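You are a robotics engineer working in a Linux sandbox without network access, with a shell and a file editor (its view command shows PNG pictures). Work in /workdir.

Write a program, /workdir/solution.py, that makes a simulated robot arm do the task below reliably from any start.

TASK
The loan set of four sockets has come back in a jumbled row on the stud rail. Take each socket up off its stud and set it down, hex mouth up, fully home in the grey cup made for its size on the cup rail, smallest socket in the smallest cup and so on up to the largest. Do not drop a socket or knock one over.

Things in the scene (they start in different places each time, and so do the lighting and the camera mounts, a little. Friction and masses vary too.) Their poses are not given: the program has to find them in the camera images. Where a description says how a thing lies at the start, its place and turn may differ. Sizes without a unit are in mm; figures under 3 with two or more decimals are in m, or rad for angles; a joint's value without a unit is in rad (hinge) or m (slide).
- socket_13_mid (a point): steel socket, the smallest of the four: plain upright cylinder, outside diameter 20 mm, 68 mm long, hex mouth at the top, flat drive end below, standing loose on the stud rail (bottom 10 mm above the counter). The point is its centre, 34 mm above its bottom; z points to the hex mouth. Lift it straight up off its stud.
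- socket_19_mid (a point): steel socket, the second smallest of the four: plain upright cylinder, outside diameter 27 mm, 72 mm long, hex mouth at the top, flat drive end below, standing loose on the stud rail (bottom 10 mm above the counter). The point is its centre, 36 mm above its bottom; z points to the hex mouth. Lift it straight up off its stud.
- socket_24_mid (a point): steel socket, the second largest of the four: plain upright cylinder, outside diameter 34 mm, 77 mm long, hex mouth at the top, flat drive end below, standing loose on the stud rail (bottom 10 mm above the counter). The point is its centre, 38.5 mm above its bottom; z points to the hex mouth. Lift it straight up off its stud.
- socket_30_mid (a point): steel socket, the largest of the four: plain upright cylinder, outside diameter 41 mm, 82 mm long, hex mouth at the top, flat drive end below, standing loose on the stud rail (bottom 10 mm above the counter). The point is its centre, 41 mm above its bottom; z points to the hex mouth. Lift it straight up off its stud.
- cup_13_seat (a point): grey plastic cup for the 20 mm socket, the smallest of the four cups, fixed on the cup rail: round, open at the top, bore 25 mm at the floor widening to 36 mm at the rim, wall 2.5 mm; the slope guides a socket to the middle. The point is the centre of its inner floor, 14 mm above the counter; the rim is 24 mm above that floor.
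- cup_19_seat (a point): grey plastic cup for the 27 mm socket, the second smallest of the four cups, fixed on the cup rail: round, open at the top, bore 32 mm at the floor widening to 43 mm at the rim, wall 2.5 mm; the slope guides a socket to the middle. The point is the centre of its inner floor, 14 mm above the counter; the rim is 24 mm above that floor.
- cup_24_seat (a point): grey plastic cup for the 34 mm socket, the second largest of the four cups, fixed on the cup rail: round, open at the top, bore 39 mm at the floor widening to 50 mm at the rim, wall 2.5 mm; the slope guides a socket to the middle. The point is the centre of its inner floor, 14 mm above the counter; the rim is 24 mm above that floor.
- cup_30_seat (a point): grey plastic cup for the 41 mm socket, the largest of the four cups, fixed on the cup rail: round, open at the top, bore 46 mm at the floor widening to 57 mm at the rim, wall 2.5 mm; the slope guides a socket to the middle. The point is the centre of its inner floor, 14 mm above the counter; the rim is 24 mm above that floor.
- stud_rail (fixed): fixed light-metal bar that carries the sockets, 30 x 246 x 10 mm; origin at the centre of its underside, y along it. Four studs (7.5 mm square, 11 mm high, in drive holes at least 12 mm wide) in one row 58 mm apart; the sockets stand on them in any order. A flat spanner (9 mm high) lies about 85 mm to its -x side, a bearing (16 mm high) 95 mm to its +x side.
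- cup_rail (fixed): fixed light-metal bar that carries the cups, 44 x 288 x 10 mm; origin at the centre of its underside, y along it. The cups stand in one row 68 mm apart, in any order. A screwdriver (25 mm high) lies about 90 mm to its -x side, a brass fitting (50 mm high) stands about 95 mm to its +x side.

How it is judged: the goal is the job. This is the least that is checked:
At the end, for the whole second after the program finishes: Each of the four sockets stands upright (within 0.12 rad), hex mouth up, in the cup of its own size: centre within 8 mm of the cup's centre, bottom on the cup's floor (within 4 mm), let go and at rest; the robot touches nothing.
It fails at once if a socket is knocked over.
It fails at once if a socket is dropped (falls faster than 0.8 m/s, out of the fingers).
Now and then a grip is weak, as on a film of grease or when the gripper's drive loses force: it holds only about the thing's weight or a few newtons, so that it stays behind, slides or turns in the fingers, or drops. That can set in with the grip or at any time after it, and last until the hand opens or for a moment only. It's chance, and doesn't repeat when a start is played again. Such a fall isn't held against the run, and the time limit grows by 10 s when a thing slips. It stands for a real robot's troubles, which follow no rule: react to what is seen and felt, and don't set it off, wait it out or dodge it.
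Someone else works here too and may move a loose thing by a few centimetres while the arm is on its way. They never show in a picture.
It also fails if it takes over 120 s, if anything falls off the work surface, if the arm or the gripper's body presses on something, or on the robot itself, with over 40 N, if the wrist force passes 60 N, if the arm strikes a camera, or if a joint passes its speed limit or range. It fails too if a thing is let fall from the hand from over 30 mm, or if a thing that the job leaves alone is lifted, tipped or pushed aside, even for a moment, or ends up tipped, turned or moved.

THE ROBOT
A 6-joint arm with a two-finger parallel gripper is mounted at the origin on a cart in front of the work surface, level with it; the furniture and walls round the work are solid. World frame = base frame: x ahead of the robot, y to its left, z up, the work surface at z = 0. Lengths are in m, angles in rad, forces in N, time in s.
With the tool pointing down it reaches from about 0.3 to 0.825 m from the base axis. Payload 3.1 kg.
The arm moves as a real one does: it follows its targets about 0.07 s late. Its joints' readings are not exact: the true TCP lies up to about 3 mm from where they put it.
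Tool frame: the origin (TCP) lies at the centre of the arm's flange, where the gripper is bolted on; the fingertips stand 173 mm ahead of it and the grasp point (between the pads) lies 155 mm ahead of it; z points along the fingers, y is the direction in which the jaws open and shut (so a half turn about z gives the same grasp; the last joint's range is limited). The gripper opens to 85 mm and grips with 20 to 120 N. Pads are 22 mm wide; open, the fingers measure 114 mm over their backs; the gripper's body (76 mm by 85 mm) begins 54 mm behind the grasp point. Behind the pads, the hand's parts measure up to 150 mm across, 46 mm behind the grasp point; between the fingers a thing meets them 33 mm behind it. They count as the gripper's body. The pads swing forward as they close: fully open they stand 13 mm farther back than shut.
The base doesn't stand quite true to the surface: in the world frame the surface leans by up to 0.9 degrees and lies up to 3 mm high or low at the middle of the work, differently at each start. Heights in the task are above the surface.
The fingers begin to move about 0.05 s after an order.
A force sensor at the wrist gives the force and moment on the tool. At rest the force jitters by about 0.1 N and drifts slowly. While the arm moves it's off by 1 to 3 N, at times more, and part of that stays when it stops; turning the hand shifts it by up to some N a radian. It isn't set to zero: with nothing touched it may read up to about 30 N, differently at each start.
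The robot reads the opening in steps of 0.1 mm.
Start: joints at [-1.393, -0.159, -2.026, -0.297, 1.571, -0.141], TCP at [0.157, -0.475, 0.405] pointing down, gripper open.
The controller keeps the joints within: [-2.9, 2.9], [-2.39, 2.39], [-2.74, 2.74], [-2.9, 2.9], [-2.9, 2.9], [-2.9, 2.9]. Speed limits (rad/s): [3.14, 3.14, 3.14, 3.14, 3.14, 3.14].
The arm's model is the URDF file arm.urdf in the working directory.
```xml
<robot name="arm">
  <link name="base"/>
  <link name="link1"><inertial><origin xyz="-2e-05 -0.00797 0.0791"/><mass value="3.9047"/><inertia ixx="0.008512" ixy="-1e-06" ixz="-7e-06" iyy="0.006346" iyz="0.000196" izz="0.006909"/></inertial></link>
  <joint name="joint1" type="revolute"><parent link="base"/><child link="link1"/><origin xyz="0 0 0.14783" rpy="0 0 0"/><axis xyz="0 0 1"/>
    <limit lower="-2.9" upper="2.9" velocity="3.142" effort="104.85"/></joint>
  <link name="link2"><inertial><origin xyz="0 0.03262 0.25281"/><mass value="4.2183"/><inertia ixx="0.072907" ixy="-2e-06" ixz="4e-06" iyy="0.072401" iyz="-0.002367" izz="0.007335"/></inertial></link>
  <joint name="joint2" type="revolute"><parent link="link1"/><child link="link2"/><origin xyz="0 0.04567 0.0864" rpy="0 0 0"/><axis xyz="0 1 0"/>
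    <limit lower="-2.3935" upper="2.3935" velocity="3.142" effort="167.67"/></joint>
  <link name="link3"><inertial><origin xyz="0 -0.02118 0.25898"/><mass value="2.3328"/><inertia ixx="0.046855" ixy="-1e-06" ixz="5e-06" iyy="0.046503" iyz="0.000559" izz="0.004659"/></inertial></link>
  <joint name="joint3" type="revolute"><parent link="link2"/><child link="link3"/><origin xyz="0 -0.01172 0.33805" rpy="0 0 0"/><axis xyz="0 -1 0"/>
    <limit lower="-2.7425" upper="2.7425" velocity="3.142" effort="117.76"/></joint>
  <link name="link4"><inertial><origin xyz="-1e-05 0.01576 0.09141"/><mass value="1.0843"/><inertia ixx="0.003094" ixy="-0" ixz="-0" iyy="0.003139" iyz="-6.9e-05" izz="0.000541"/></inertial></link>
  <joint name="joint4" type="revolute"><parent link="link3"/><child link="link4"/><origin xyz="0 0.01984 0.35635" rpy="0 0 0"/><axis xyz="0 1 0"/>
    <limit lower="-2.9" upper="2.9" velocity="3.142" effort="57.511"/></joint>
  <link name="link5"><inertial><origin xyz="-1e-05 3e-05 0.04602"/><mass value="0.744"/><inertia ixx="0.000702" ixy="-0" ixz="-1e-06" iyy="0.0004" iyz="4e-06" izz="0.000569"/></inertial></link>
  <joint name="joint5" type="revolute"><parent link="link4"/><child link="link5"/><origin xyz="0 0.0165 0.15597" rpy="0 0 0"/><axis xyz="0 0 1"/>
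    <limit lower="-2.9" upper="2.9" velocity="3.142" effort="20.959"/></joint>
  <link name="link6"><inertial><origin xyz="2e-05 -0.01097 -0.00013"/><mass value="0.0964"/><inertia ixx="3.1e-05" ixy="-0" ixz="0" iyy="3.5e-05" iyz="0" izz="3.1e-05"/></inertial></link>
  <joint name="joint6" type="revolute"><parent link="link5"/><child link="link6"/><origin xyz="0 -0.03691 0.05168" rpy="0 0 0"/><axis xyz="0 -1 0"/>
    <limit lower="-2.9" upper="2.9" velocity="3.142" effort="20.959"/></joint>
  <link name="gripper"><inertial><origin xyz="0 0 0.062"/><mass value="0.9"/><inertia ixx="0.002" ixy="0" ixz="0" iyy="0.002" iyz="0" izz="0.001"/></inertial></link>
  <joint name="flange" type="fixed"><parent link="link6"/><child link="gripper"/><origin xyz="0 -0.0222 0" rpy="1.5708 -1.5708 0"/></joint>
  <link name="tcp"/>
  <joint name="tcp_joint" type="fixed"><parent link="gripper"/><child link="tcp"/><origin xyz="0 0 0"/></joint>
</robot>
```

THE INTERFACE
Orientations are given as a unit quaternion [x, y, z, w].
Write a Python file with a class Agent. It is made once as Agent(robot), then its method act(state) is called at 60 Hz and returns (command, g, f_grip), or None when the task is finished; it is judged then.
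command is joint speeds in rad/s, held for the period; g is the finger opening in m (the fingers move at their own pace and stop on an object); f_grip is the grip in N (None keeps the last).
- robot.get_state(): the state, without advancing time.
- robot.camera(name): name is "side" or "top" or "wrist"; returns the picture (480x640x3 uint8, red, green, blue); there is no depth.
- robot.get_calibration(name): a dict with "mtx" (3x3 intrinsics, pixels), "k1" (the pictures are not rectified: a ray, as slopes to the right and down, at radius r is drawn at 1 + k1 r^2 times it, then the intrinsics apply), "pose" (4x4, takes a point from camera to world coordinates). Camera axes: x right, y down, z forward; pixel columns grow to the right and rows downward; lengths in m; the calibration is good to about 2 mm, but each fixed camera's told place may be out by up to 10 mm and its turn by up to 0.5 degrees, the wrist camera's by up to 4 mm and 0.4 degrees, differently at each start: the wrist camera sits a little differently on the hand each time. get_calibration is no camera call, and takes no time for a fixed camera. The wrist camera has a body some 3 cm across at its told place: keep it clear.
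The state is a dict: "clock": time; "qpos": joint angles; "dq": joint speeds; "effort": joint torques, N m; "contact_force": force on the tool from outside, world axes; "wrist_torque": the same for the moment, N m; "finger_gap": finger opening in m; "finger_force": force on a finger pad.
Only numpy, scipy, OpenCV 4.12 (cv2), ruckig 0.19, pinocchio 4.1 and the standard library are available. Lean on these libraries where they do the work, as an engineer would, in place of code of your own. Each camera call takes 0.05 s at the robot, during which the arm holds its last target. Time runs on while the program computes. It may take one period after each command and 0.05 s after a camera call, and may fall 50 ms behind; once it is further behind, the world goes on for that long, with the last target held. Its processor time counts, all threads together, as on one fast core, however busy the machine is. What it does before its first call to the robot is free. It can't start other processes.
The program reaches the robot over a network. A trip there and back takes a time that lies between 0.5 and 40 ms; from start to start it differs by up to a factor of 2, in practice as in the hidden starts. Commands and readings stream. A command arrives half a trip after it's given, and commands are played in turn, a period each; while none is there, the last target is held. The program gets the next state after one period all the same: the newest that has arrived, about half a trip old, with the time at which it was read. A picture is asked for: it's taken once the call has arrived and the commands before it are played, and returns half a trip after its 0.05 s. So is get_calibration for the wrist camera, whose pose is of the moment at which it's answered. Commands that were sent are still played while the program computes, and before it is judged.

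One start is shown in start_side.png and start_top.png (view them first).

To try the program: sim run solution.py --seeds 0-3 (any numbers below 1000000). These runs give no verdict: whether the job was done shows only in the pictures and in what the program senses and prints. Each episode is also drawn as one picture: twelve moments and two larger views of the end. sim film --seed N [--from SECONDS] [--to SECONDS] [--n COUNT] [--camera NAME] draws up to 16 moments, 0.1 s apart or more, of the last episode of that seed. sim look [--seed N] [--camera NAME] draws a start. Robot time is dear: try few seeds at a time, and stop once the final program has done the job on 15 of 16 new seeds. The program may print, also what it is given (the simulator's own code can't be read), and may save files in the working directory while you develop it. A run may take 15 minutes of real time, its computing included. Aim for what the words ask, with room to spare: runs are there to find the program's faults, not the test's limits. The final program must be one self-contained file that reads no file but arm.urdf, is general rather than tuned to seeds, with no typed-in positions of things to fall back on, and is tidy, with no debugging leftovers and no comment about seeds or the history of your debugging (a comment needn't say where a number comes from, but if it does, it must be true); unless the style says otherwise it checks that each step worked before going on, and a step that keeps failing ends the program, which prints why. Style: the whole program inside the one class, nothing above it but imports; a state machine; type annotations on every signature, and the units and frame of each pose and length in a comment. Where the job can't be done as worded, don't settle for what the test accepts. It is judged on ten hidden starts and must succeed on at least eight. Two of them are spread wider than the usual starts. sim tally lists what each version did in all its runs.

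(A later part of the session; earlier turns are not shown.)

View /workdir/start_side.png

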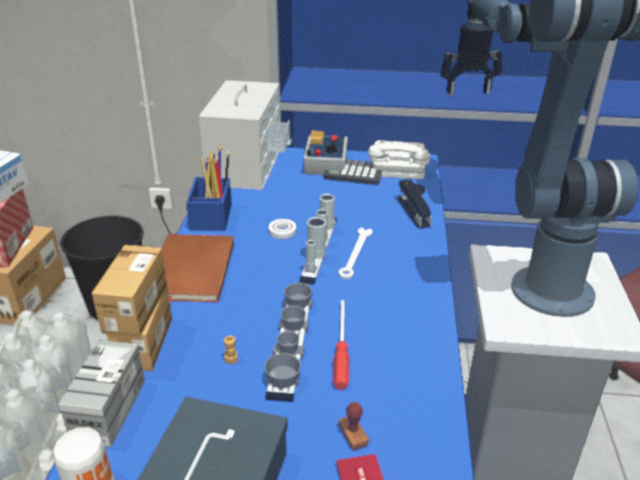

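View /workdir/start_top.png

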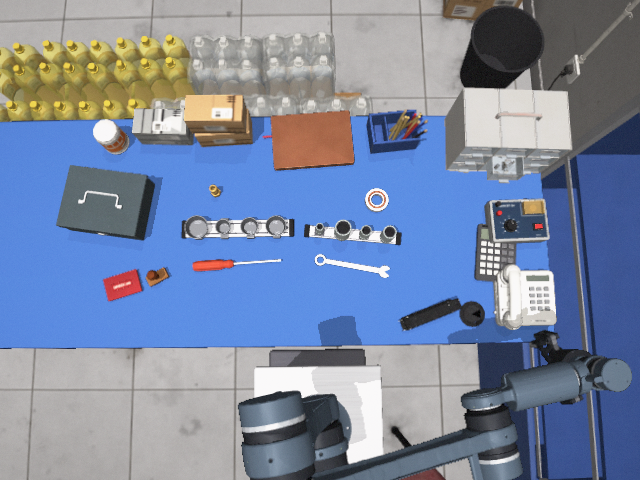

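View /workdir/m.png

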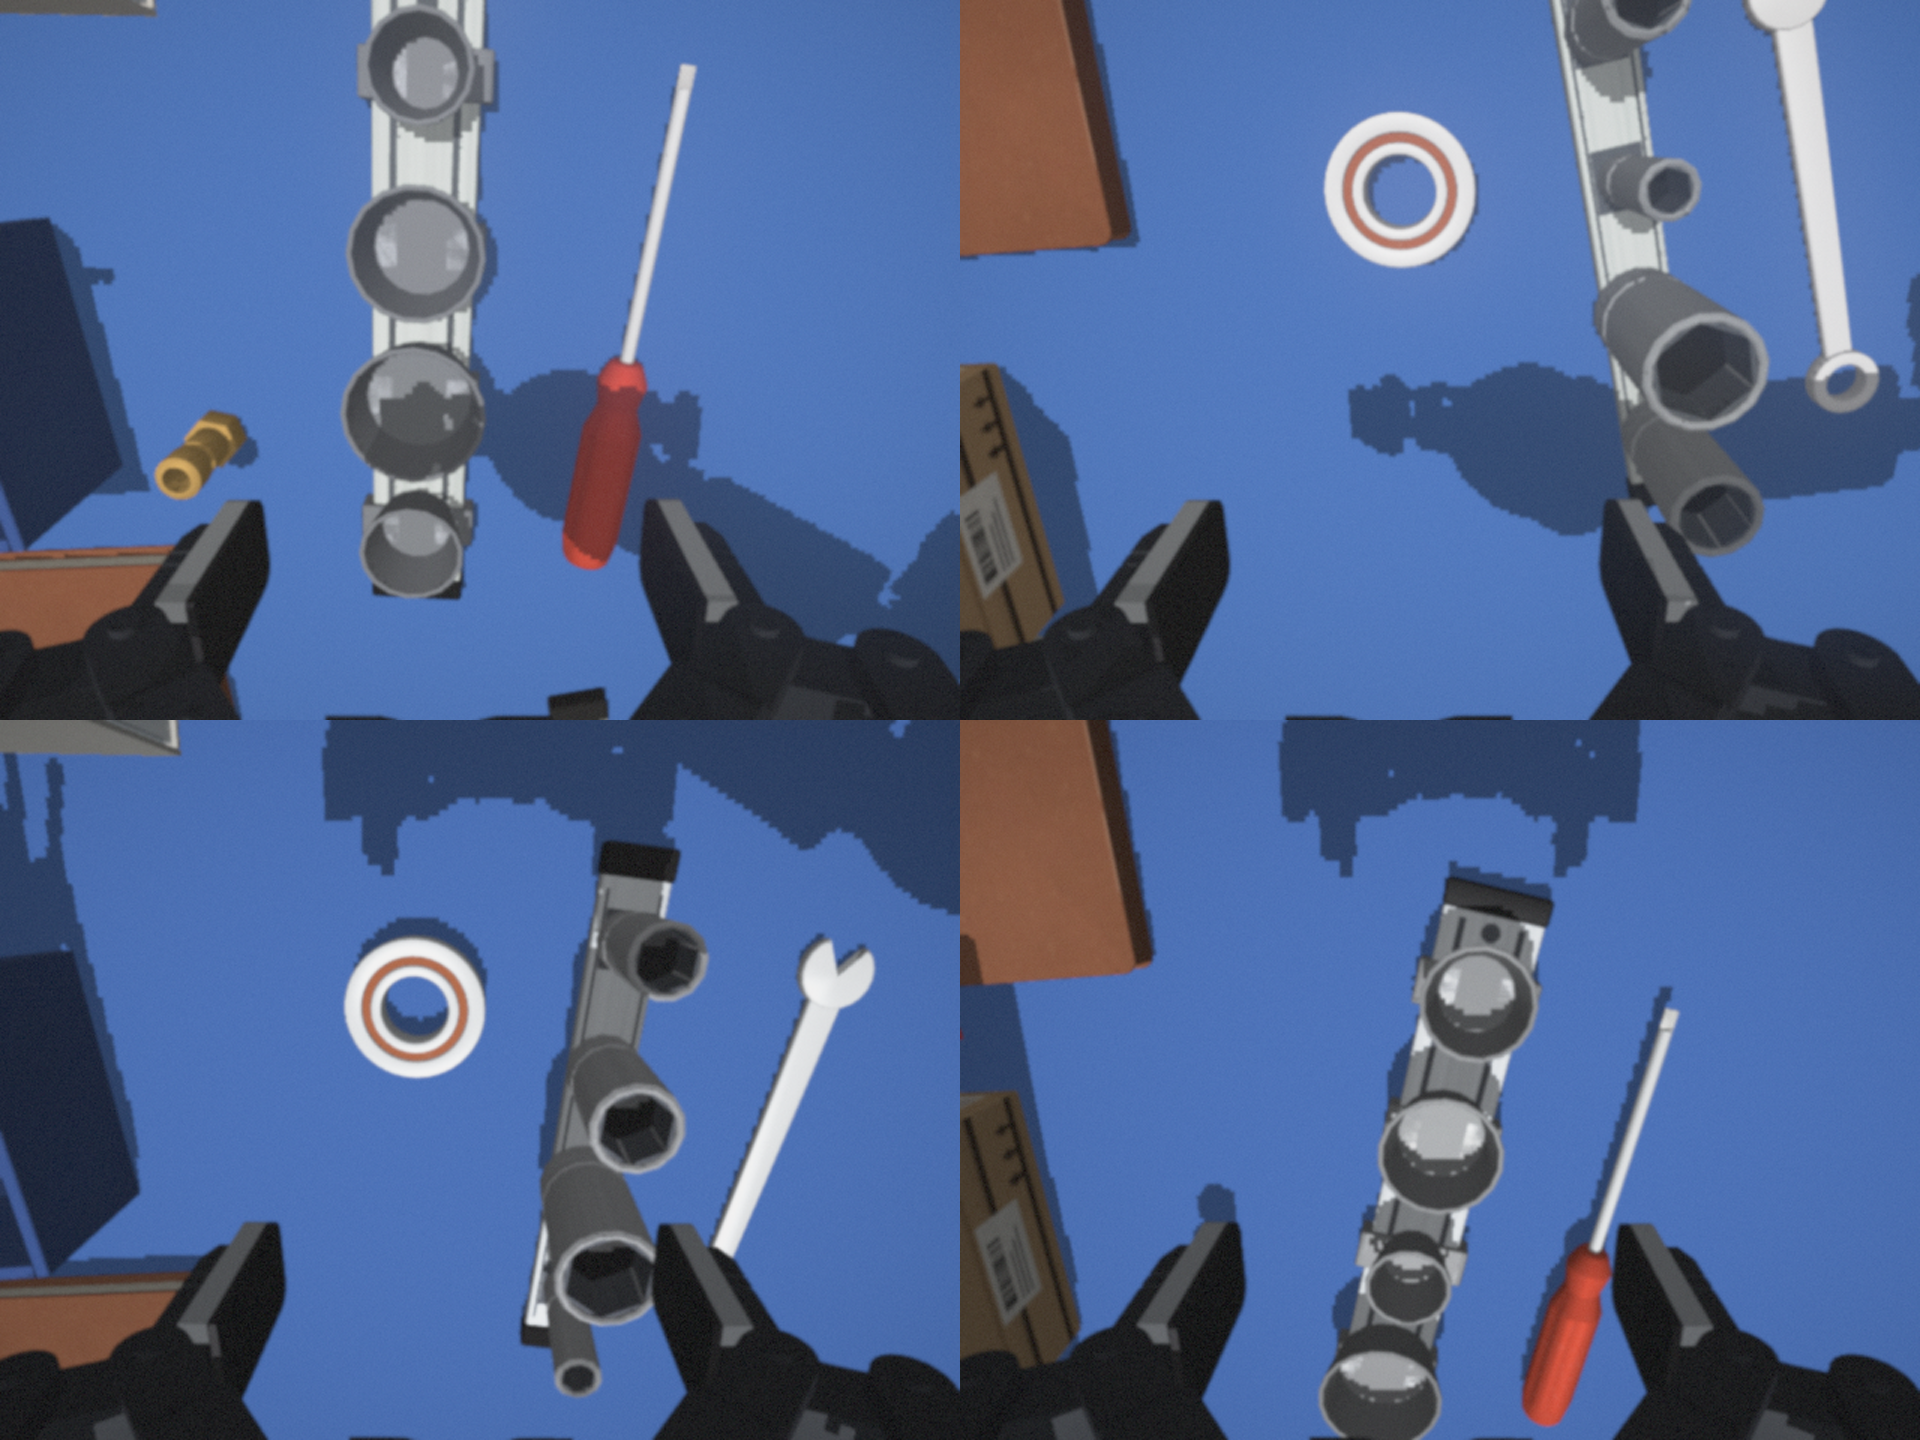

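```bash
cd /workdir; cat > dev/rails.py <<'E'
import cv2,numpy as np,pickle,glob,time
def proj(P,c):
    T=c['pose'];p=(P-T[:3,3])@T[:3,:3];s=p[...,:2]/p[...,2:];s=s*(1+c['k1']*(s**2).sum(-1,keepdims=True));return s*c['mtx'][0,0]+c['mtx'][:2,2]
def rails(im,c):
    cell=.003
    X,Y=np.meshgrid(np.arange(.22,.88,cell),np.arange(-.55,.55,cell),indexing='ij')
    uv=proj(np.dstack([X,Y,X*0+.01]),c).astype('f4');r=cv2.remap(im,uv,None,cv2.INTER_LINEAR).astype('f4')
    ch=r/(r.sum(2,keepdims=True)+1)
    tab=np.median(ch[(abs(X-.53)<.15)&(abs(Y)<.35)],0)
    d=tab-1/3
    t=np.clip((ch-1/3)@d/(d@d),0,1)
    grey=np.clip(1.3-np.linalg.norm(ch-1/3,axis=2)/np.linalg.norm(d)*1.5,0,1)
    out=[]
    for w,l in((.030,.246),(.044,.288)):
        k=np.arange(-56,57)*cell;a,b=np.meshgrid(k,k,indexing='ij');best=[]
        for an in np.radians(np.arange(0,180,3)):
            u=abs(a*np.cos(an)+b*np.sin(an));v=abs(-a*np.sin(an)+b*np.cos(an))
            ins=(u<l/2)&(v<w/2);side=(u<l/2)&(v>w/2+.008)&(v<w/2+.025);end=(u>l/2+.002)&(u<l/2+.014)&(v<w/2)
            K=ins/ins.sum()-.6*side/side.sum()-.4*end/end.sum()
            S=cv2.filter2D(grey.astype('f4'),-1,K.astype('f4'));i=np.unravel_index(S.argmax(),S.shape);best.append((S[i],X[i],Y[i],an))
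        out.append(max(best))
    return out,grey
if __name__=='__main__':
  G=[]
  for f in sorted(glob.glob('data/c*.pk')):
    o,l=pickle.load(open(f,'rb'));t=time.process_time();r,g=rails(o[0]['im'],o[0]['c']);print(np.round(r,3),time.process_time()-t);G.append(g)
  for i in range(1,7):
    print(np.round(rails(cv2.imread(f'pics/look_{i}.png')[:,:,::-1].copy(),o[0]['c'])[0],3).tolist())
E
python dev/rails.py
```

```text
[[ 0.885  0.511  0.194  1.99 ]
 [ 0.964  0.409 -0.115  1.414]] 1.2337454869999998
[[ 0.925  0.439  0.125  1.78 ]
 [ 0.979  0.547 -0.214  1.518]] 1.2775436459999998
[[ 0.911  0.49  -0.19   1.466]
 [ 0.916  0.553  0.221  1.361]] 1.3157171989999998
[[0.825, 0.469, 0.125, 1.728], [0.883, 0.574, -0.217, 1.518]]
[[0.911, 0.49, -0.19, 1.466], [0.916, 0.553, 0.221, 1.361]]
[[0.843, 0.52, 0.2, 1.99], [0.947, 0.415, -0.109, 1.361]]
[[0.861, 0.436, -0.199, 1.571], [0.853, 0.511, 0.245, 1.414]]
[[0.894, 0.52, 0.215, 1.361], [0.964, 0.547, -0.172, 1.309]]
[[0.853, 0.451, -0.193, 1.78], [0.924, 0.583, 0.119, 1.414]]
```

```bash
cd /workdir; cat > solution.py <<'E'
import itertools
from collections.abc import Callable, Generator
from dataclasses import dataclass
from typing import Any

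import cv2
import numpy as np
import pinocchio as pin
import ruckig
from scipy.optimize import least_squares, linear_sum_assignment


class Agent:
    """Moves four sockets from the stud rail into the cups of their size.

    Lengths are in m, angles in rad, forces in N, times in s. Points are in the world
    frame unless a comment says otherwise. Sockets and cups are numbered 0..3 by size.
    A hand pose is [x, y, z, yaw, pitch]: the grasp point in the world frame, the heading
    of the tool's x axis, and the turn about the jaw axis (0 = fingers straight down).
    """

    Steps = Generator[np.ndarray, None, Any]  # yields one joint-speed command (rad/s) a period

    DT = 1 / 60  # s, control period

    # Things, m. Heights are above the counter.
    RADIUS = np.array([0.020, 0.027, 0.034, 0.041]) / 2
    LENGTH = np.array([0.068, 0.072, 0.077, 0.082])
    MOUTH_RADIUS = np.array([0.013, 0.019, 0.024, 0.030]) * 0.53  # mean radius of the hexagon
    RIM_RADIUS = RADIUS + 0.008  # inner edge of a cup's rim
    CUP_WALL = 0.0025
    CUP_FLOOR = 0.014
    CUP_RIM = 0.038
    RAIL_TOP = 0.010
    STUD_HEIGHT = 0.011
    RAILS = {"cups": (0.044, 0.288, 0.068), "sockets": (0.030, 0.246, 0.058)}  # width, length, pitch

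    # Hand, m, along the tool's z axis.
    GRASP_REACH = 0.155  # flange to grasp point
    GRASP_DEPTH = np.array([0.019, 0.023, 0.024, 0.024])  # socket's top to grasp point
    FULL_GAP = 0.085
    GRIP = 80.0  # N
    WRIST_LIMIT = 2.75  # rad, the most asked of the last joint

    # Heights of the grasp point in the world frame, m.
    SURVEY_Z = 0.235
    HOVER_Z = 0.140

    @dataclass
    class View:
        """One picture with its calibration."""

        image: np.ndarray  # rows x columns x RGB
        mtx: np.ndarray  # intrinsics, pixels
        k1: float  # radial distortion
        pose: np.ndarray  # 4x4, camera to world, m
        tool: np.ndarray  # 4x4, tool to world when the picture was taken, m
        edges: dict[float, np.ndarray]  # edge fields by blur in pixels, filled on demand

    class Failure(Exception):
        """A step that cannot be completed."""

    def __init__(self, robot: Any) -> None:
        cv2.setNumThreads(1)
        self.robot = robot
        self.model = pin.buildModelFromUrdf("arm.urdf")
        self.data = self.model.createData()
        self.tcp = self.model.getFrameId("tcp")

        self.state = robot.get_state()
        self.lens = robot.get_calibration("wrist")
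        self.q_ref = np.array(self.state["qpos"])  # rad, joints as commanded
        self.mount = np.linalg.inv(self.tool_at(self.q_ref)) @ self.lens["pose"]  # camera to tool, m
        self.hand = self.hand_now()  # commanded hand pose
        self.gap = self.FULL_GAP  # m, commanded opening

        self.rails: dict[str, np.ndarray] = {}  # [x, y, heading] in m, m, rad
        self.tops = np.zeros((4, 3))  # m, centre of each socket's mouth
        self.rims = np.zeros((4, 3))  # m, centre of each cup's rim
        self.placed: set[int] = set()
        self.item = 0  # the socket being handled
        self.setbacks: dict[str, int] = {}

        self.states: dict[str, Callable[[], Agent.Steps]] = {
            "survey": self.survey,
            "choose": self.choose,
            "approach": self.approach,
            "grasp": self.grasp,
            "lift": self.lift,
            "carry": self.carry,
            "insert": self.insert,
            "release": self.release,
            "finish": self.finish,
        }
        self.machine = self.run()

    # ------------------------------------------------------------------ state machine

    def act(self, state: dict[str, Any]) -> tuple[np.ndarray, float, float] | None:
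        self.state = state
        command = next(self.machine, None)
        return None if command is None else (command, self.gap, self.GRIP)

    def run(self) -> Steps:
        """Runs the states in turn; each returns the name of the next."""
        name = "survey"
        try:
            while name != "done":
                name = yield from self.states[name]()
            self.say("all four sockets stand in their cups")
        except self.Failure as failure:
            self.say(f"giving up in state '{name}': {failure}")

    def say(self, text: str) -> None:
        print(f"[{self.state['clock']:5.1f} s] {text}")

    def setback(self, reason: str, allowed: int = 3) -> None:
        """Counts a failed step, and ends the program if it keeps failing."""
        self.setbacks[reason] = self.setbacks.get(reason, 0) + 1
        if self.setbacks[reason] > allowed:
            raise self.Failure(reason)
        self.say(reason)

    def survey(self) -> Steps:
        """Finds the rails from above, then measures both rows from three sides."""
        self.rails = self.find_rails(self.look("top"))
        views: dict[str, list[Agent.View]] = {}
        for row, (x, y, heading) in sorted(self.rails.items(), key=lambda rail: rail[1][1]):
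            views[row] = []
            for turn in (-np.pi, -np.pi / 2, 0.0):
                yield from self.move([x, y, self.SURVEY_Z, self.reachable_yaw(x, y, heading + turn), 0])
                yield from self.wait(0.2)
                views[row].append(self.look("wrist"))
        self.measure_rows(views)
        return "choose"

    def choose(self) -> Steps:
        yield from ()
        waiting = [i for i in range(4) if i not in self.placed]
        if not waiting:
            return "finish"
        self.item = waiting[-1]
        return "approach"

    def approach(self) -> Steps:
        i = self.item
        x, y, _ = self.tops[i]
        self.gap = self.FULL_GAP
        yield from self.move([x, y, self.HOVER_Z, self.reachable_yaw(x, y, self.rails["sockets"][2]), 0])
        yield from self.settle()
        top, score = self.find_ring(self.look("wrist"), "sockets", i, self.tops[i], 0.008)
        self.say(f"hover {i} {(top - self.tops[i]) * 1e3} {score:.2f}")
        return "grasp"

    def grasp(self) -> Steps:
        i = self.item
        self.gap = 2 * self.RADIUS[i] + 0.024
        yield from self.move([*(self.tops[i] - [0, 0, self.GRASP_DEPTH[i]]), *self.hand[3:]], speed=0.15)
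        yield from self.settle()
        before = self.force()
        self.gap = 0.0
        yield from self.wait(0.6)
        self.say(f"grip {self.state['finger_gap']} {self.state['finger_force']:.1f} {self.force() - before}")
        self.look("wrist")
        return "lift"

    def lift(self) -> Steps:
        yield from self.shift([0, 0, 0.015], speed=0.06)
        yield from self.wait(0.15)
        self.look("wrist")
        return "carry"

    def carry(self) -> Steps:
        i = self.item
        hang = self.LENGTH[i] - self.GRASP_DEPTH[i]
        x, y, z = self.rims[i]
        yield from self.move([*self.hand[:2], 0.115 + hang, *self.hand[3:]])
        yield from self.move([x, y, self.hand[2], self.reachable_yaw(x, y, self.rails["cups"][2]), 0])
        yield from self.move([x, y, z + 0.010 + hang, *self.hand[3:]])
        yield from self.settle()
        self.look("wrist")
        return "insert"

    def insert(self) -> Steps:
        i = self.item
        hang = self.LENGTH[i] - self.GRASP_DEPTH[i]
        floor = self.rims[i, 2] - self.CUP_RIM + self.CUP_FLOOR
        zero = self.force()
        touch = lambda: np.linalg.norm(self.force() - zero) > 5
        yield from self.move([*self.hand[:2], floor + hang + 0.006, *self.hand[3:]], speed=0.04, until=touch)
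        yield from self.move([*self.hand[:2], floor + hang - 0.006, *self.hand[3:]], speed=0.01, until=touch)
        yield from self.wait(0.2)
        self.say(f"down {(self.hand_now()[2] - floor - hang) * 1e3:.1f} {self.force() - zero}")
        return "release"

    def release(self) -> Steps:
        i = self.item
        self.gap = 2 * self.RADIUS[i] + 0.024
        yield from self.wait(0.4)
        yield from self.move([*self.hand[:2], self.HOVER_Z, *self.hand[3:]])
        yield from self.wait(0.2)
        seat = self.rims[i] + [0, 0, self.CUP_FLOOR - self.CUP_RIM + self.LENGTH[i]]
        top, score = self.find_ring(self.look("wrist"), "sockets", i, seat, 0.008)
        self.say(f"placed {i} {(top - seat) * 1e3} {score:.2f}")
        self.placed.add(i)
        return "choose"

    def finish(self) -> Steps:
        yield from self.shift([0, 0, 0.05])
        return "done"

    # ------------------------------------------------------------------ motion

    def tool_at(self, q: np.ndarray) -> np.ndarray:
        """Tool to world (4x4, m) for joint angles q."""
        pin.framesForwardKinematics(self.model, self.data, q)
        return self.data.oMf[self.tcp].homogeneous.copy()

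    def tool_for(self, hand: np.ndarray) -> np.ndarray:
        """Tool to world (4x4, m) for a hand pose."""
        tool = np.eye(4)
        tool[:3, :3] = pin.rpy.rpyToMatrix(np.pi, -hand[4], hand[3])
        tool[:3, 3] = hand[:3] - self.GRASP_REACH * tool[:3, 2]
        return tool

    def hand_now(self) -> np.ndarray:
        """The hand pose as the joints read it."""
        tool = self.tool_at(np.array(self.state["qpos"]))
        yaw = np.arctan2(tool[0, 1], -tool[1, 1])
        pitch = np.arctan2(tool[2, 0], -tool[2, 2])
        return np.array([*(tool[:3, 3] + self.GRASP_REACH * tool[:3, 2]), yaw, pitch])

    def force(self) -> np.ndarray:
        """Wrist force with its unknown offset, N, world axes."""
        return np.array(self.state["contact_force"])

    def joints_for(self, hand: np.ndarray, q: np.ndarray) -> np.ndarray:
        """Joint angles near q for a hand pose."""
        goal = self.tool_for(hand)
        for _ in range(30):
            tool = self.tool_at(q)
            error = np.r_[goal[:3, 3] - tool[:3, 3], pin.log3(goal[:3, :3] @ tool[:3, :3].T)]
            if np.abs(error).max() < 1e-6:
                return q
            jacobian = pin.computeFrameJacobian(self.model, self.data, q, self.tcp, pin.LOCAL_WORLD_ALIGNED)
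            q = q + jacobian.T @ np.linalg.solve(jacobian @ jacobian.T + 1e-6 * np.eye(6), error)
        raise self.Failure(f"hand pose {np.round(hand, 3)} is out of reach")

    def reachable_yaw(self, x: float, y: float, yaw: float) -> float:
        """The yaw closest to the one given that the last joint allows above (x, y)."""
        first_joint = np.arctan2(y, x) - np.arcsin(0.0334 / np.hypot(x, y))  # m, the arm's side offset
        return float(np.clip(yaw, first_joint - self.WRIST_LIMIT, first_joint + self.WRIST_LIMIT))

    def move(self, goal: Any, speed: float = 0.45, until: Callable[[], bool] | None = None) -> Steps:
        """Moves in a straight line to a hand pose (speed in m/s). Returns True if stopped by `until`."""
        planner, request, plan = ruckig.Ruckig(5, self.DT), ruckig.InputParameter(5), ruckig.OutputParameter(5)
        request.current_position = list(self.hand)
        request.target_position = [float(value) for value in goal]
        request.max_velocity = [speed] * 3 + [2.0, 1.0]
        request.max_acceleration = [1.5] * 3 + [7.0, 3.0]
        request.max_jerk = [12.0] * 3 + [50.0, 20.0]
        request.synchronization = ruckig.Synchronization.Phase
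        stopped, result = False, ruckig.Result.Working
        while result == ruckig.Result.Working:
            if not stopped and until is not None and until():
                stopped = True
                request.control_interface = ruckig.ControlInterface.Velocity
                request.max_jerk = [60.0] * 3 + [100.0, 50.0]
            result = planner.update(request, plan)
            plan.pass_to_input(request)
            self.hand = np.array(plan.new_position)
            q = self.joints_for(self.hand, self.q_ref)
            command, self.q_ref = (q - self.q_ref) / self.DT, q
            yield command
        return stopped

    def shift(self, offset: Any, speed: float = 0.45, until: Callable[[], bool] | None = None) -> Steps:
        """Moves the hand by an offset (m, world axes)."""
        return (yield from self.move(self.hand + np.r_[offset, 0, 0], speed, until))

    def wait(self, duration: float) -> Steps:
        for _ in range(round(duration / self.DT)):
            yield np.zeros(6)

    def settle(self) -> Steps:
        """Lets the arm catch up, then trims away what friction leaves of the joints' error."""
        yield from self.wait(0.22)
        for _ in range(30):
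            error = self.q_ref - self.state["qpos"]
            if np.abs(error).max() < 0.001:
                return
            yield np.clip(4.0 * error, -0.05, 0.05)

    # ------------------------------------------------------------------ vision

    def look(self, camera: str) -> View:
        image = self.robot.camera(camera)
        tool = self.tool_at(np.array(self.robot.get_state()["qpos"]))
        lens = self.lens if camera == "wrist" else self.robot.get_calibration(camera)
        pose = tool @ self.mount if camera == "wrist" else lens["pose"]
        return self.View(image, np.array(lens["mtx"]), lens["k1"], np.array(pose), tool, {})

    @staticmethod
    def project(view: View, points: np.ndarray) -> np.ndarray:
        """Pixels (column, row) of world points (m)."""
        local = (points - view.pose[:3, 3]) @ view.pose[:3, :3]
        slopes = local[..., :2] / local[..., 2:]
        slopes = slopes * (1 + view.k1 * (slopes[..., :1] ** 2 + slopes[..., 1:] ** 2))
        return slopes * np.diag(view.mtx)[:2] + view.mtx[:2, 2]

    def grey_map(self, view: View, cell: float, height: float) -> tuple[np.ndarray, np.ndarray]:
        """The work area at a height (m) in cells (m): their centres, and 1 for metal, 0 for counter."""
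        x, y = np.meshgrid(np.arange(0.22, 0.88, cell), np.arange(-0.55, 0.55, cell), indexing="ij")
        points = np.dstack([x, y, np.full_like(x, height)])
        colour = cv2.remap(view.image, self.project(view, points).astype(np.float32), None, cv2.INTER_LINEAR) + 1.0
        tint = np.linalg.norm(colour / colour.sum(axis=2, keepdims=True) - 1 / 3, axis=2)
        counter = np.median(tint[(abs(x - 0.55) < 0.15) & (abs(y) < 0.35)])
        return points, np.clip(1.3 - 1.5 * tint / counter, 0, 1).astype(np.float32)

    def find_rails(self, view: View) -> dict[str, np.ndarray]:
        """Each rail as [x, y, heading]: the best grey bar of its size with counter all round."""
        cell = 0.004
        points, grey = self.grey_map(view, cell, self.RAIL_TOP)
        dx, dy = np.meshgrid(*[np.arange(-42, 43) * cell] * 2, indexing="ij")
        rails = {}
        for row, (width, length, _) in self.RAILS.items():
            best = 0.0
            for heading in np.radians(np.arange(0, 180, 3)):
                along = abs(dx * np.cos(heading) + dy * np.sin(heading)) - length / 2
                across = abs(dy * np.cos(heading) - dx * np.sin(heading)) - width / 2
                bar = (along < 0) & (across < 0)
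                sides = (along < 0) & (across > 0.008) & (across < 0.025)
                ends = (along > 0.002) & (along < 0.014) & (across < 0)
                kernel = bar / bar.sum() - 0.6 * sides / sides.sum() - 0.4 * ends / ends.sum()
                _, score, _, (column, line) = cv2.minMaxLoc(cv2.filter2D(grey, -1, kernel.astype(np.float32)))
                if score > best:
                    best, rails[row] = score, np.array([*points[line, column, :2], heading])
            if best < 0.55:
                raise self.Failure(f"the rail of {row} is not seen from above")
            offset = (points[..., :2] - rails[row][:2]) @ pin.rpy.rpyToMatrix(0, 0, rails[row][2])[:2, :2]
            grey[(abs(offset) < [length / 2 + 0.005, width]).all(axis=2)] = 0
        return rails

    @staticmethod
    def edge_field(view: View, blur: float) -> np.ndarray:
        """Per pixel, the direction of nearby edges as (cos, sin) of twice their normal's angle."""
        if blur not in view.edges:
            smooth = cv2.GaussianBlur(view.image.astype(np.float32), (0, 0), 0.8)
            gx, gy = cv2.Sobel(smooth, -1, 1, 0), cv2.Sobel(smooth, -1, 0, 1)
            thin = cv2.Canny(gx.astype(np.int16), gy.astype(np.int16), 12, 22, L2gradient=True) > 0
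            gx, gy = gx[thin], gy[thin]
            field = np.zeros((*thin.shape, 2), np.float32)
            field[thin] = np.stack([gx * gx - gy * gy, 2 * gx * gy], axis=2).mean(axis=1)
            field[thin] /= (gx * gx + gy * gy).mean(axis=1, keepdims=True) + 15.0**2
            view.edges[blur] = cv2.GaussianBlur(field, (0, 0), blur) * (blur * 2.5)
        return view.edges[blur]

    def match(self, view: View, curves: np.ndarray, blur: float) -> np.ndarray:
        """How well edges follow each guess's curves (guess x curve x point x world xyz): 0 to about 1."""
        pixels = self.project(view, curves).astype(np.float32)
        middles = ((pixels[:, :, 1:] + pixels[:, :, :-1]) / 2).reshape(len(curves), -1, 2)
        du, dv = np.moveaxis(np.diff(pixels, axis=2).reshape(middles.shape), 2, 0)
        field = cv2.remap(self.edge_field(view, blur), middles, None, cv2.INTER_LINEAR)
        agreement = (field[..., 0] * (dv * dv - du * du) - field[..., 1] * 2 * du * dv) / (du * du + dv * dv + 1e-9)
        return agreement.mean(axis=1)

    def search(self, view: View, curves: Callable[[np.ndarray], np.ndarray], guess: np.ndarray,
               reach: Any, step: Any) -> tuple[np.ndarray, float]:
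        """The parameters within `reach` of a guess whose curves match best, and their score."""
        step = np.array(step, float)
        grid = np.array(list(itertools.product(*[np.arange(-n, n + 1) for n in np.round(reach / step)])))
        near = np.array(list(itertools.product((-1, 0, 1), repeat=len(guess))))
        for offsets, blur in [(grid, 1.8), (near, 1.1), (near / 2, 1.1), (near / 2, 1.1), (near / 4, 1.1), (near / 8, 1.1)]:
            guesses = guess + offsets * step
            scores = self.match(view, curves(guesses), blur)
            guess = guesses[scores.argmax()]
        return guess, float(scores.max())

    def find_ring(self, view: View, row: str, size: int, guess: np.ndarray, reach: float) -> tuple[np.ndarray, float]:
        """Centre (m) and score of a level socket mouth or cup rim, within `reach` (m) of a guess at its height."""
        radii = ([self.RADIUS[size], self.MOUTH_RADIUS[size]] if row == "sockets"
                 else [self.RIM_RADIUS[size] + self.CUP_WALL, self.RIM_RADIUS[size]])
        angles = np.linspace(0, 2 * np.pi, 49)
        rings = np.multiply.outer(radii, np.c_[np.cos(angles), np.sin(angles), 0 * angles]) + [0, 0, guess[2]]
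        place, score = self.search(view, lambda xy: rings + np.pad(xy, ((0, 0), (0, 1)))[:, None, None],
                                   guess[:2], [reach] * 2, [0.0015] * 2)
        return np.array([*place, guess[2]]), score

    def ring_heights(self, row: str) -> np.ndarray:
        """Height (m) above the counter of each size's mouth or rim on its rail."""
        return self.RAIL_TOP + self.LENGTH if row == "sockets" else np.full(4, self.CUP_RIM)

    def read_row(self, row: str, views: list[View]) -> tuple[np.ndarray, np.ndarray]:
        """Each size's place on a rail (m from its middle), and its ring's centre in each view (m)."""
        x, y, heading = self.rails[row]
        slots = (np.arange(4) - 1.5) * self.RAILS[row][2]
        guesses = np.array([[[x + slot * np.cos(heading), y + slot * np.sin(heading), height]
                             for height in self.ring_heights(row)] for slot in slots])
        scores = np.zeros((4, 4))
        centres = np.zeros((4, 4, len(views), 3))
        for slot, size in np.ndindex(4, 4):
            guess, reach = guesses[slot, size], 0.025
            for k in np.roll(np.arange(len(views)), -1):
                centres[slot, size, k], score = self.find_ring(views[k], row, size, guess, reach)
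                scores[slot, size] += score / len(views)
                guess, reach = centres[slot, size, 1], 0.012
        sizes, order = linear_sum_assignment(scores.T, maximize=True)
        print(row, order, scores.round(2).tolist())
        return slots[order], centres[order, sizes]

    def measure_rows(self, views: dict[str, list[View]]) -> None:
        """Fits the sockets, the cups, the counter and the wrist camera's mount to all survey views."""
        slots, centres, seen = {}, {}, {}
        for row in self.RAILS:
            slots[row], centres[row] = self.read_row(row, views[row])
            seen[row] = [self.project(view, centres[row][:, k]) for k, view in enumerate(views[row])]

        def unpack(p: np.ndarray) -> tuple[np.ndarray, dict[str, np.ndarray]]:
            """p: mount twist (6), counter's lean (2), its height under each rail (2), cup rail (3), sockets' xy (8)."""
            places = {"cups": p[10:12] + np.outer(slots["cups"], [np.cos(p[12]), np.sin(p[12])]),
                      "sockets": p[13:].reshape(4, 2)}
            rings = {row: np.c_[xy, self.ring_heights(row) + height + (xy - xy.mean(axis=0)) @ p[6:8]]
                     for (row, xy), height in zip(places.items(), p[8:10])}
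            return self.mount @ pin.exp6(p[:6]).homogeneous, rings

        def residuals(p: np.ndarray) -> np.ndarray:
            mount, rings = unpack(p)
            errors = []
            for row in self.RAILS:
                for view, pixels in zip(views[row], seen[row]):
                    view.pose = view.tool @ mount
                    errors.append((self.project(view, rings[row]) - pixels).ravel() / 0.5)
            return np.r_[np.concatenate(errors), p[:10] / ([0.003] * 3 + [0.005] * 3 + [0.01] * 2 + [0.005] * 2)]

        start = np.r_[np.zeros(10), centres["cups"].mean(axis=(0, 1))[:2], self.rails["cups"][2],
                      np.median(centres["sockets"], axis=1)[:, :2].ravel()]
        fit = least_squares(residuals, start, loss="soft_l1", x_scale=0.001)
        print((fit.x[:10] * 1e3).round(1), np.abs(fit.fun[:48]).mean() * .5, np.abs(fit.fun[:48]).max() * .5)
        self.mount, rings = unpack(fit.x)
        self.tops, self.rims = rings["sockets"], rings["cups"]
        self.rails["cups"] = fit.x[10:13]
        print(np.linalg.norm(np.diff(self.tops[np.argsort(slots["sockets"]), :2], axis=0), axis=1))
E
cat > dev/tail.py <<'E'

import pickle, time, os
np.set_printoptions(precision=2, suppress=True, linewidth=200)
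Base = Agent
class Agent(Base):
    def __init__(s, robot):
        s.rec=[]; s.log=[]; s.nm='start'
        super().__init__(robot)
        s.tag=f"{int(abs(s.state['contact_force'][0])*1e4)%10000:04d}_{int(time.time())%100000}"
        print('tag', s.tag)
        for k,f in list(s.states.items()):
            s.states[k]=(lambda k,f: lambda: s.enter(k,f))(k,f)
    def enter(s,k,f):
        s.nm=k
        return (yield from f())
    def look(s, cam):
        v=super().look(cam)
        s.rec.append(dict(cam=cam,nm=s.nm,item=s.item,t=s.state['clock'],image=v.image,mtx=v.mtx,k1=v.k1,pose=v.pose.copy(),tool=v.tool,mount=s.mount.copy(),tops=s.tops.copy(),rims=s.rims.copy(),gap=s.state['finger_gap']))
        return v
    def dump(s):
        pickle.dump((s.rec,s.log),open(f'data/r{s.tag}.pk','wb'))
    def act(s, st):
        s.log.append((s.nm,s.item,st,s.hand.copy(),s.gap))
        try: r=super().act(st)
        except Exception:
            s.dump(); raise
        if r is None: s.dump()
        return r
E
cat > dev/go.sh <<'E'
cd /workdir; cat solution.py dev/tail.py $2 > dev/devsol.py; sim run dev/devsol.py --seeds $1
E
sh dev/go.sh 1-3
```

```text
seed 1: ran (54.87 s, 0.74 s of it while the program computed)
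  peaks (forces smoothed over 0.04 s; joint_speed as a share of its limit): {'wrist_N': 7.26, 'joint_speed': 0.79}
  printed:
    tag 6775_17301
    cups [0 3 1 2] [[0.59, 0.34, 0.26, 0.19], [0.53, 0.4, 0.54, 0.28], [0.31, 0.54, 0.41, 0.56], [0.4, 0.61, 0.34, 0.26]]
    sockets [1 0 3 2] [[0.41, 0.85, 0.39, 0.2], [0.82, 0.27, 0.23, 0.16], [0.25, 0.37, 0.43, 0.72], [0.34, 0.42, 0.8, 0.3]]
    [ 0.7 -1.4 -0.3 -1.1  3.3  1.3  1.1 -5.9  0.   0.2] 0.23974870551328328 1.8641287248927938
    [0.06 0.06 0.06]
    [ 11.7 s] hover 3 [-0.56  1.5   0.  ] 0.55
    [ 13.7 s] grip 0.0396 80.7 [ 0.14 -0.19 -2.48]
    [ 19.4 s] down -1.3 [-2.    0.6   8.93]
    [ 20.6 s] placed 3 [1.5  1.31 0.  ] 0.54
    [ 22.4 s] hover 2 [0.75 0.75 0.  ] 0.65
    [ 24.6 s] grip 0.0324 79.5 [-0.12 -0.31 -0.97]
    [ 30.7 s] down -2.1 [-1.77  1.37  8.04]
    [ 31.9 s] placed 2 [1.31 0.19 0.  ] 0.61
    [ 33.7 s] hover 1 [-0.75  0.94  0.  ] 0.78
    [ 35.8 s] grip 0.025344000000000002 78.7 [0.75 0.26 1.87]
    [ 40.9 s] down 1.2 [-2.12  0.61  7.64]
    [ 42.1 s] placed 1 [0.94 0.19 0.  ] 0.68
    [ 43.8 s] hover 0 [-0.56  1.13  0.  ] 0.78
    [ 45.9 s] grip 0.018144 78.1 [ 0.05  0.17 -0.58]
    [ 51.8 s] down -0.7 [-1.51  1.26  7.21]
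    [ 53.0 s] placed 0 [1.31 0.38 0.  ] 0.75
    [ 53.6 s] all four sockets stand in their cups
seed 2: ran (55.23 s, 0.7 s of it while the program computed)
  peaks (forces smoothed over 0.04 s; joint_speed as a share of its limit): {'wrist_N': 7.38, 'joint_speed': 0.79}
  printed:
    tag 1838_17301
    cups [2 0 1 3] [[0.34, 0.54, 0.36, 0.24], [0.51, 0.46, 0.64, 0.27], [0.57, 0.27, 0.24, 0.18], [0.4, 0.46, 0.42, 0.77]]
    sockets [3 0 1 2] [[0.43, 0.84, 0.37, 0.17], [0.33, 0.46, 0.85, 0.45], [0.29, 0.38, 0.48, 0.73], [0.84, 0.36, 0.17, 0.15]]
    [ 0.9 -2.  -1.1  0.3 -9.9 -1.5 -0.9  2.6  1.6 -4.1] 0.1775799650450575 0.5557539920897057
    [0.06 0.06 0.06]
    [ 12.4 s] hover 3 [0.94 0.19 0.  ] 0.61
    [ 14.2 s] grip 0.0396 81.1 [0.03 0.4  2.8 ]
    [ 19.9 s] down -1.0 [-1.7  -0.86  7.87]
    [ 21.1 s] placed 3 [2.44 0.56 0.  ] 0.55
    [ 23.2 s] hover 2 [1.5  0.37 0.  ] 0.59
    [ 25.4 s] grip 0.0324 80.0 [-0.08  0.13 -1.65]
    [ 30.9 s] down -2.0 [-1.4  -0.22  4.78]
    [ 32.1 s] placed 2 [1.31 0.56 0.  ] 0.62
    [ 34.0 s] hover 1 [1.5  1.69 0.  ] 0.82
    [ 36.2 s] grip 0.025344000000000002 78.8 [-0.02  0.29 -1.33]
    [ 41.8 s] down -2.0 [-2.09 -0.57  7.85]
    [ 43.0 s] placed 1 [2.25 0.75 0.  ] 0.75
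    [ 44.4 s] hover 0 [0.94 0.   0.  ] 0.81
    [ 46.5 s] grip 0.018288000000000002 78.0 [-0.07  0.15 -0.82]
    [ 52.1 s] down -2.3 [-2.03 -0.51  8.02]
    [ 53.4 s] placed 0 [2.06 0.56 0.  ] 0.84
    [ 53.9 s] all four sockets stand in their cups
seed 3: ran (51.85 s, 0.66 s of it while the program computed)
  peaks (forces smoothed over 0.04 s; joint_speed as a share of its limit): {'wrist_N': 8.18, 'joint_speed': 0.82}
  printed:
    tag 2098_17301
    cups [0 2 1 3] [[0.6, 0.35, 0.25, 0.2], [0.39, 0.38, 0.48, 0.25], [0.33, 0.39, 0.22, 0.16], [0.34, 0.54, 0.46, 0.76]]
    sockets [0 2 3 1] [[0.81, 0.39, 0.2, 0.13], [0.25, 0.26, 0.51, 0.62], [0.23, 0.8, 0.32, 0.16], [0.36, 0.46, 0.84, 0.39]]
    [-1.6  2.   0.1  3.5  2.8  1.4  1.3  2.  -2.   0.5] 0.19019231398772796 0.8501467033502195
    [0.06 0.06 0.06]
    [ 11.4 s] hover 3 [-0.56  1.31  0.  ] 0.46
    [ 13.2 s] grip 0.0396 81.5 [-0.53 -0.19  3.38]
    [ 18.0 s] down 0.3 [-2.29  0.1   8.85]
    [ 19.2 s] placed 3 [ 0.75 -0.75  0.  ] 0.44
    [ 20.7 s] hover 2 [0.19 0.75 0.  ] 0.49
    [ 22.8 s] grip 0.0324 79.9 [ 0.15  0.02 -2.23]
    [ 28.3 s] down -0.2 [-2.22  0.66  9.02]
    [ 29.5 s] placed 2 [-0.19 -1.5   0.  ] 0.54
    [ 31.2 s] hover 1 [0.19 0.75 0.  ] 0.57
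    [ 33.3 s] grip 0.025344000000000002 79.0 [ 0.17  0.2  -1.12]
    [ 38.5 s] down -0.2 [-1.95  0.13  7.82]
    [ 39.7 s] placed 1 [ 0.56 -1.5   0.  ] 0.65
    [ 41.0 s] hover 0 [-0.19  0.56  0.  ] 0.66
    [ 43.2 s] grip 0.018144 78.4 [ 0.01  0.06 -0.45]
    [ 48.8 s] down -1.5 [-2.15  1.2   8.38]
    [ 50.0 s] placed 0 [ 0.   -2.25  0.  ] 0.66
    [ 50.5 s] all four sockets stand in their cups
seed 1 drawn, picture: /workdir/pics/film_8_1.png
seed 2 drawn, picture: /workdir/pics/film_8_2.png
seed 3 drawn, picture: /workdir/pics/film_8_3.png
3 run
```

View /workdir/pics/film_8_3.png

```bash
cd /workdir; python -c "
import cv2,numpy as np,pickle,glob
o,l=pickle.load(open('data/r2098_17301.pk','rb'))
print([(x['nm'],x['item']) for x in o])
I=[x['image'][:,:,::-1] for x in o]
cv2.imwrite('m.png',np.vstack([np.hstack([I[k] for k in r]) for r in [(1,2,3),(8,9,10),(24,25,26)]]))"
```

View /workdir/m.png

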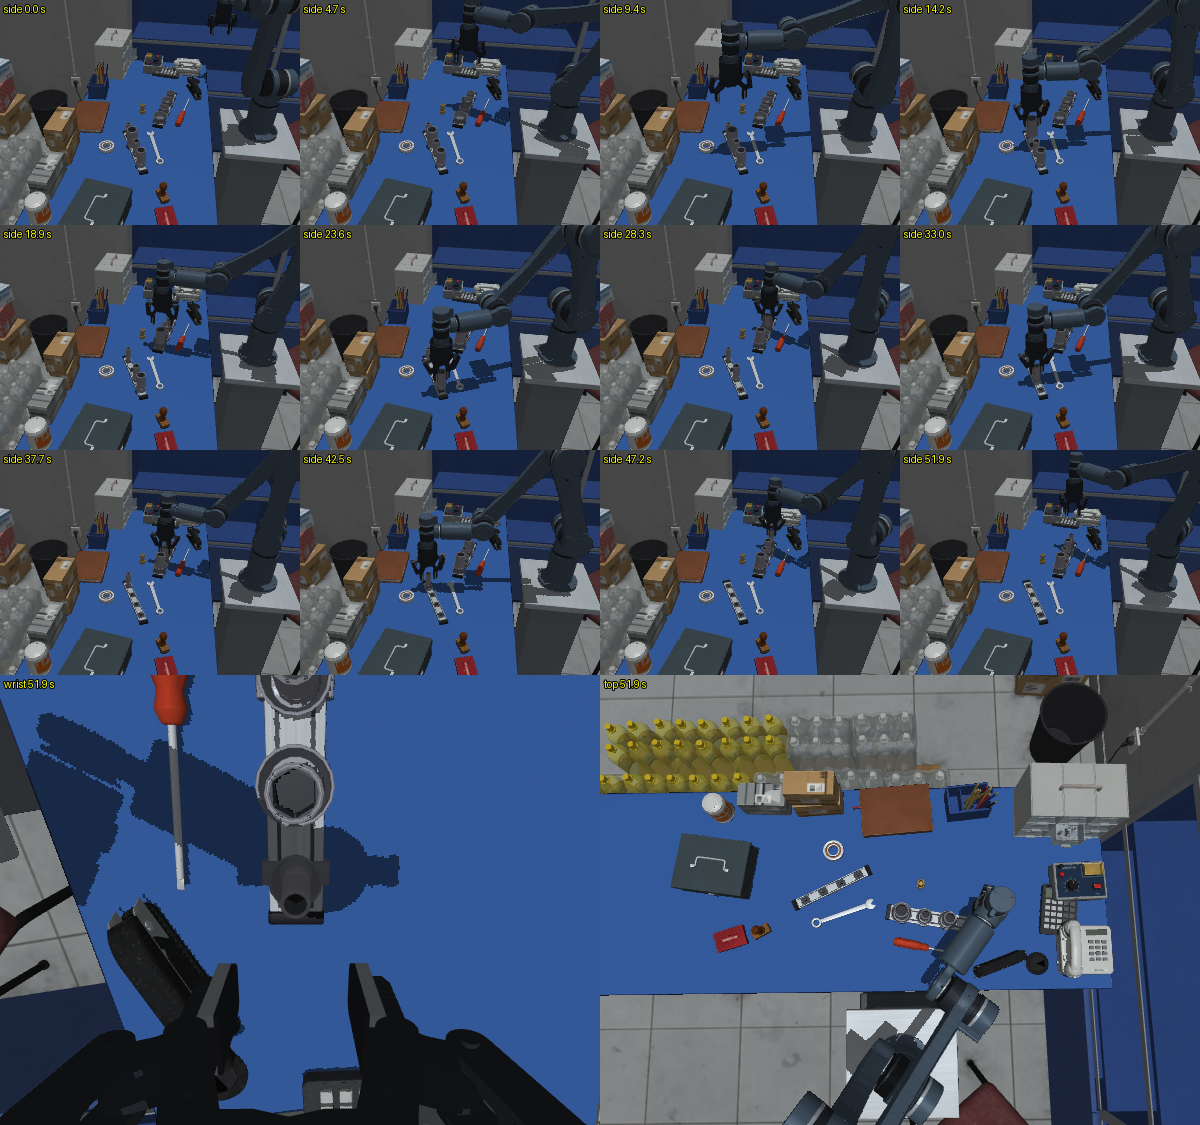

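```text
[('survey', 0), ('survey', 0), ('survey', 0), ('survey', 0), ('survey', 0), ('survey', 0), ('survey', 0), ('approach', 3), ('grasp', 3), ('lift', 3), ('carry', 3), ('release', 3), ('approach', 2), ('grasp', 2), ('lift', 2), ('carry', 2), ('release', 2), ('approach', 1), ('grasp', 1), ('lift', 1), ('carry', 1), ('release', 1), ('approach', 0), ('grasp', 0), ('lift', 0), ('carry', 0), ('release', 0)]
```

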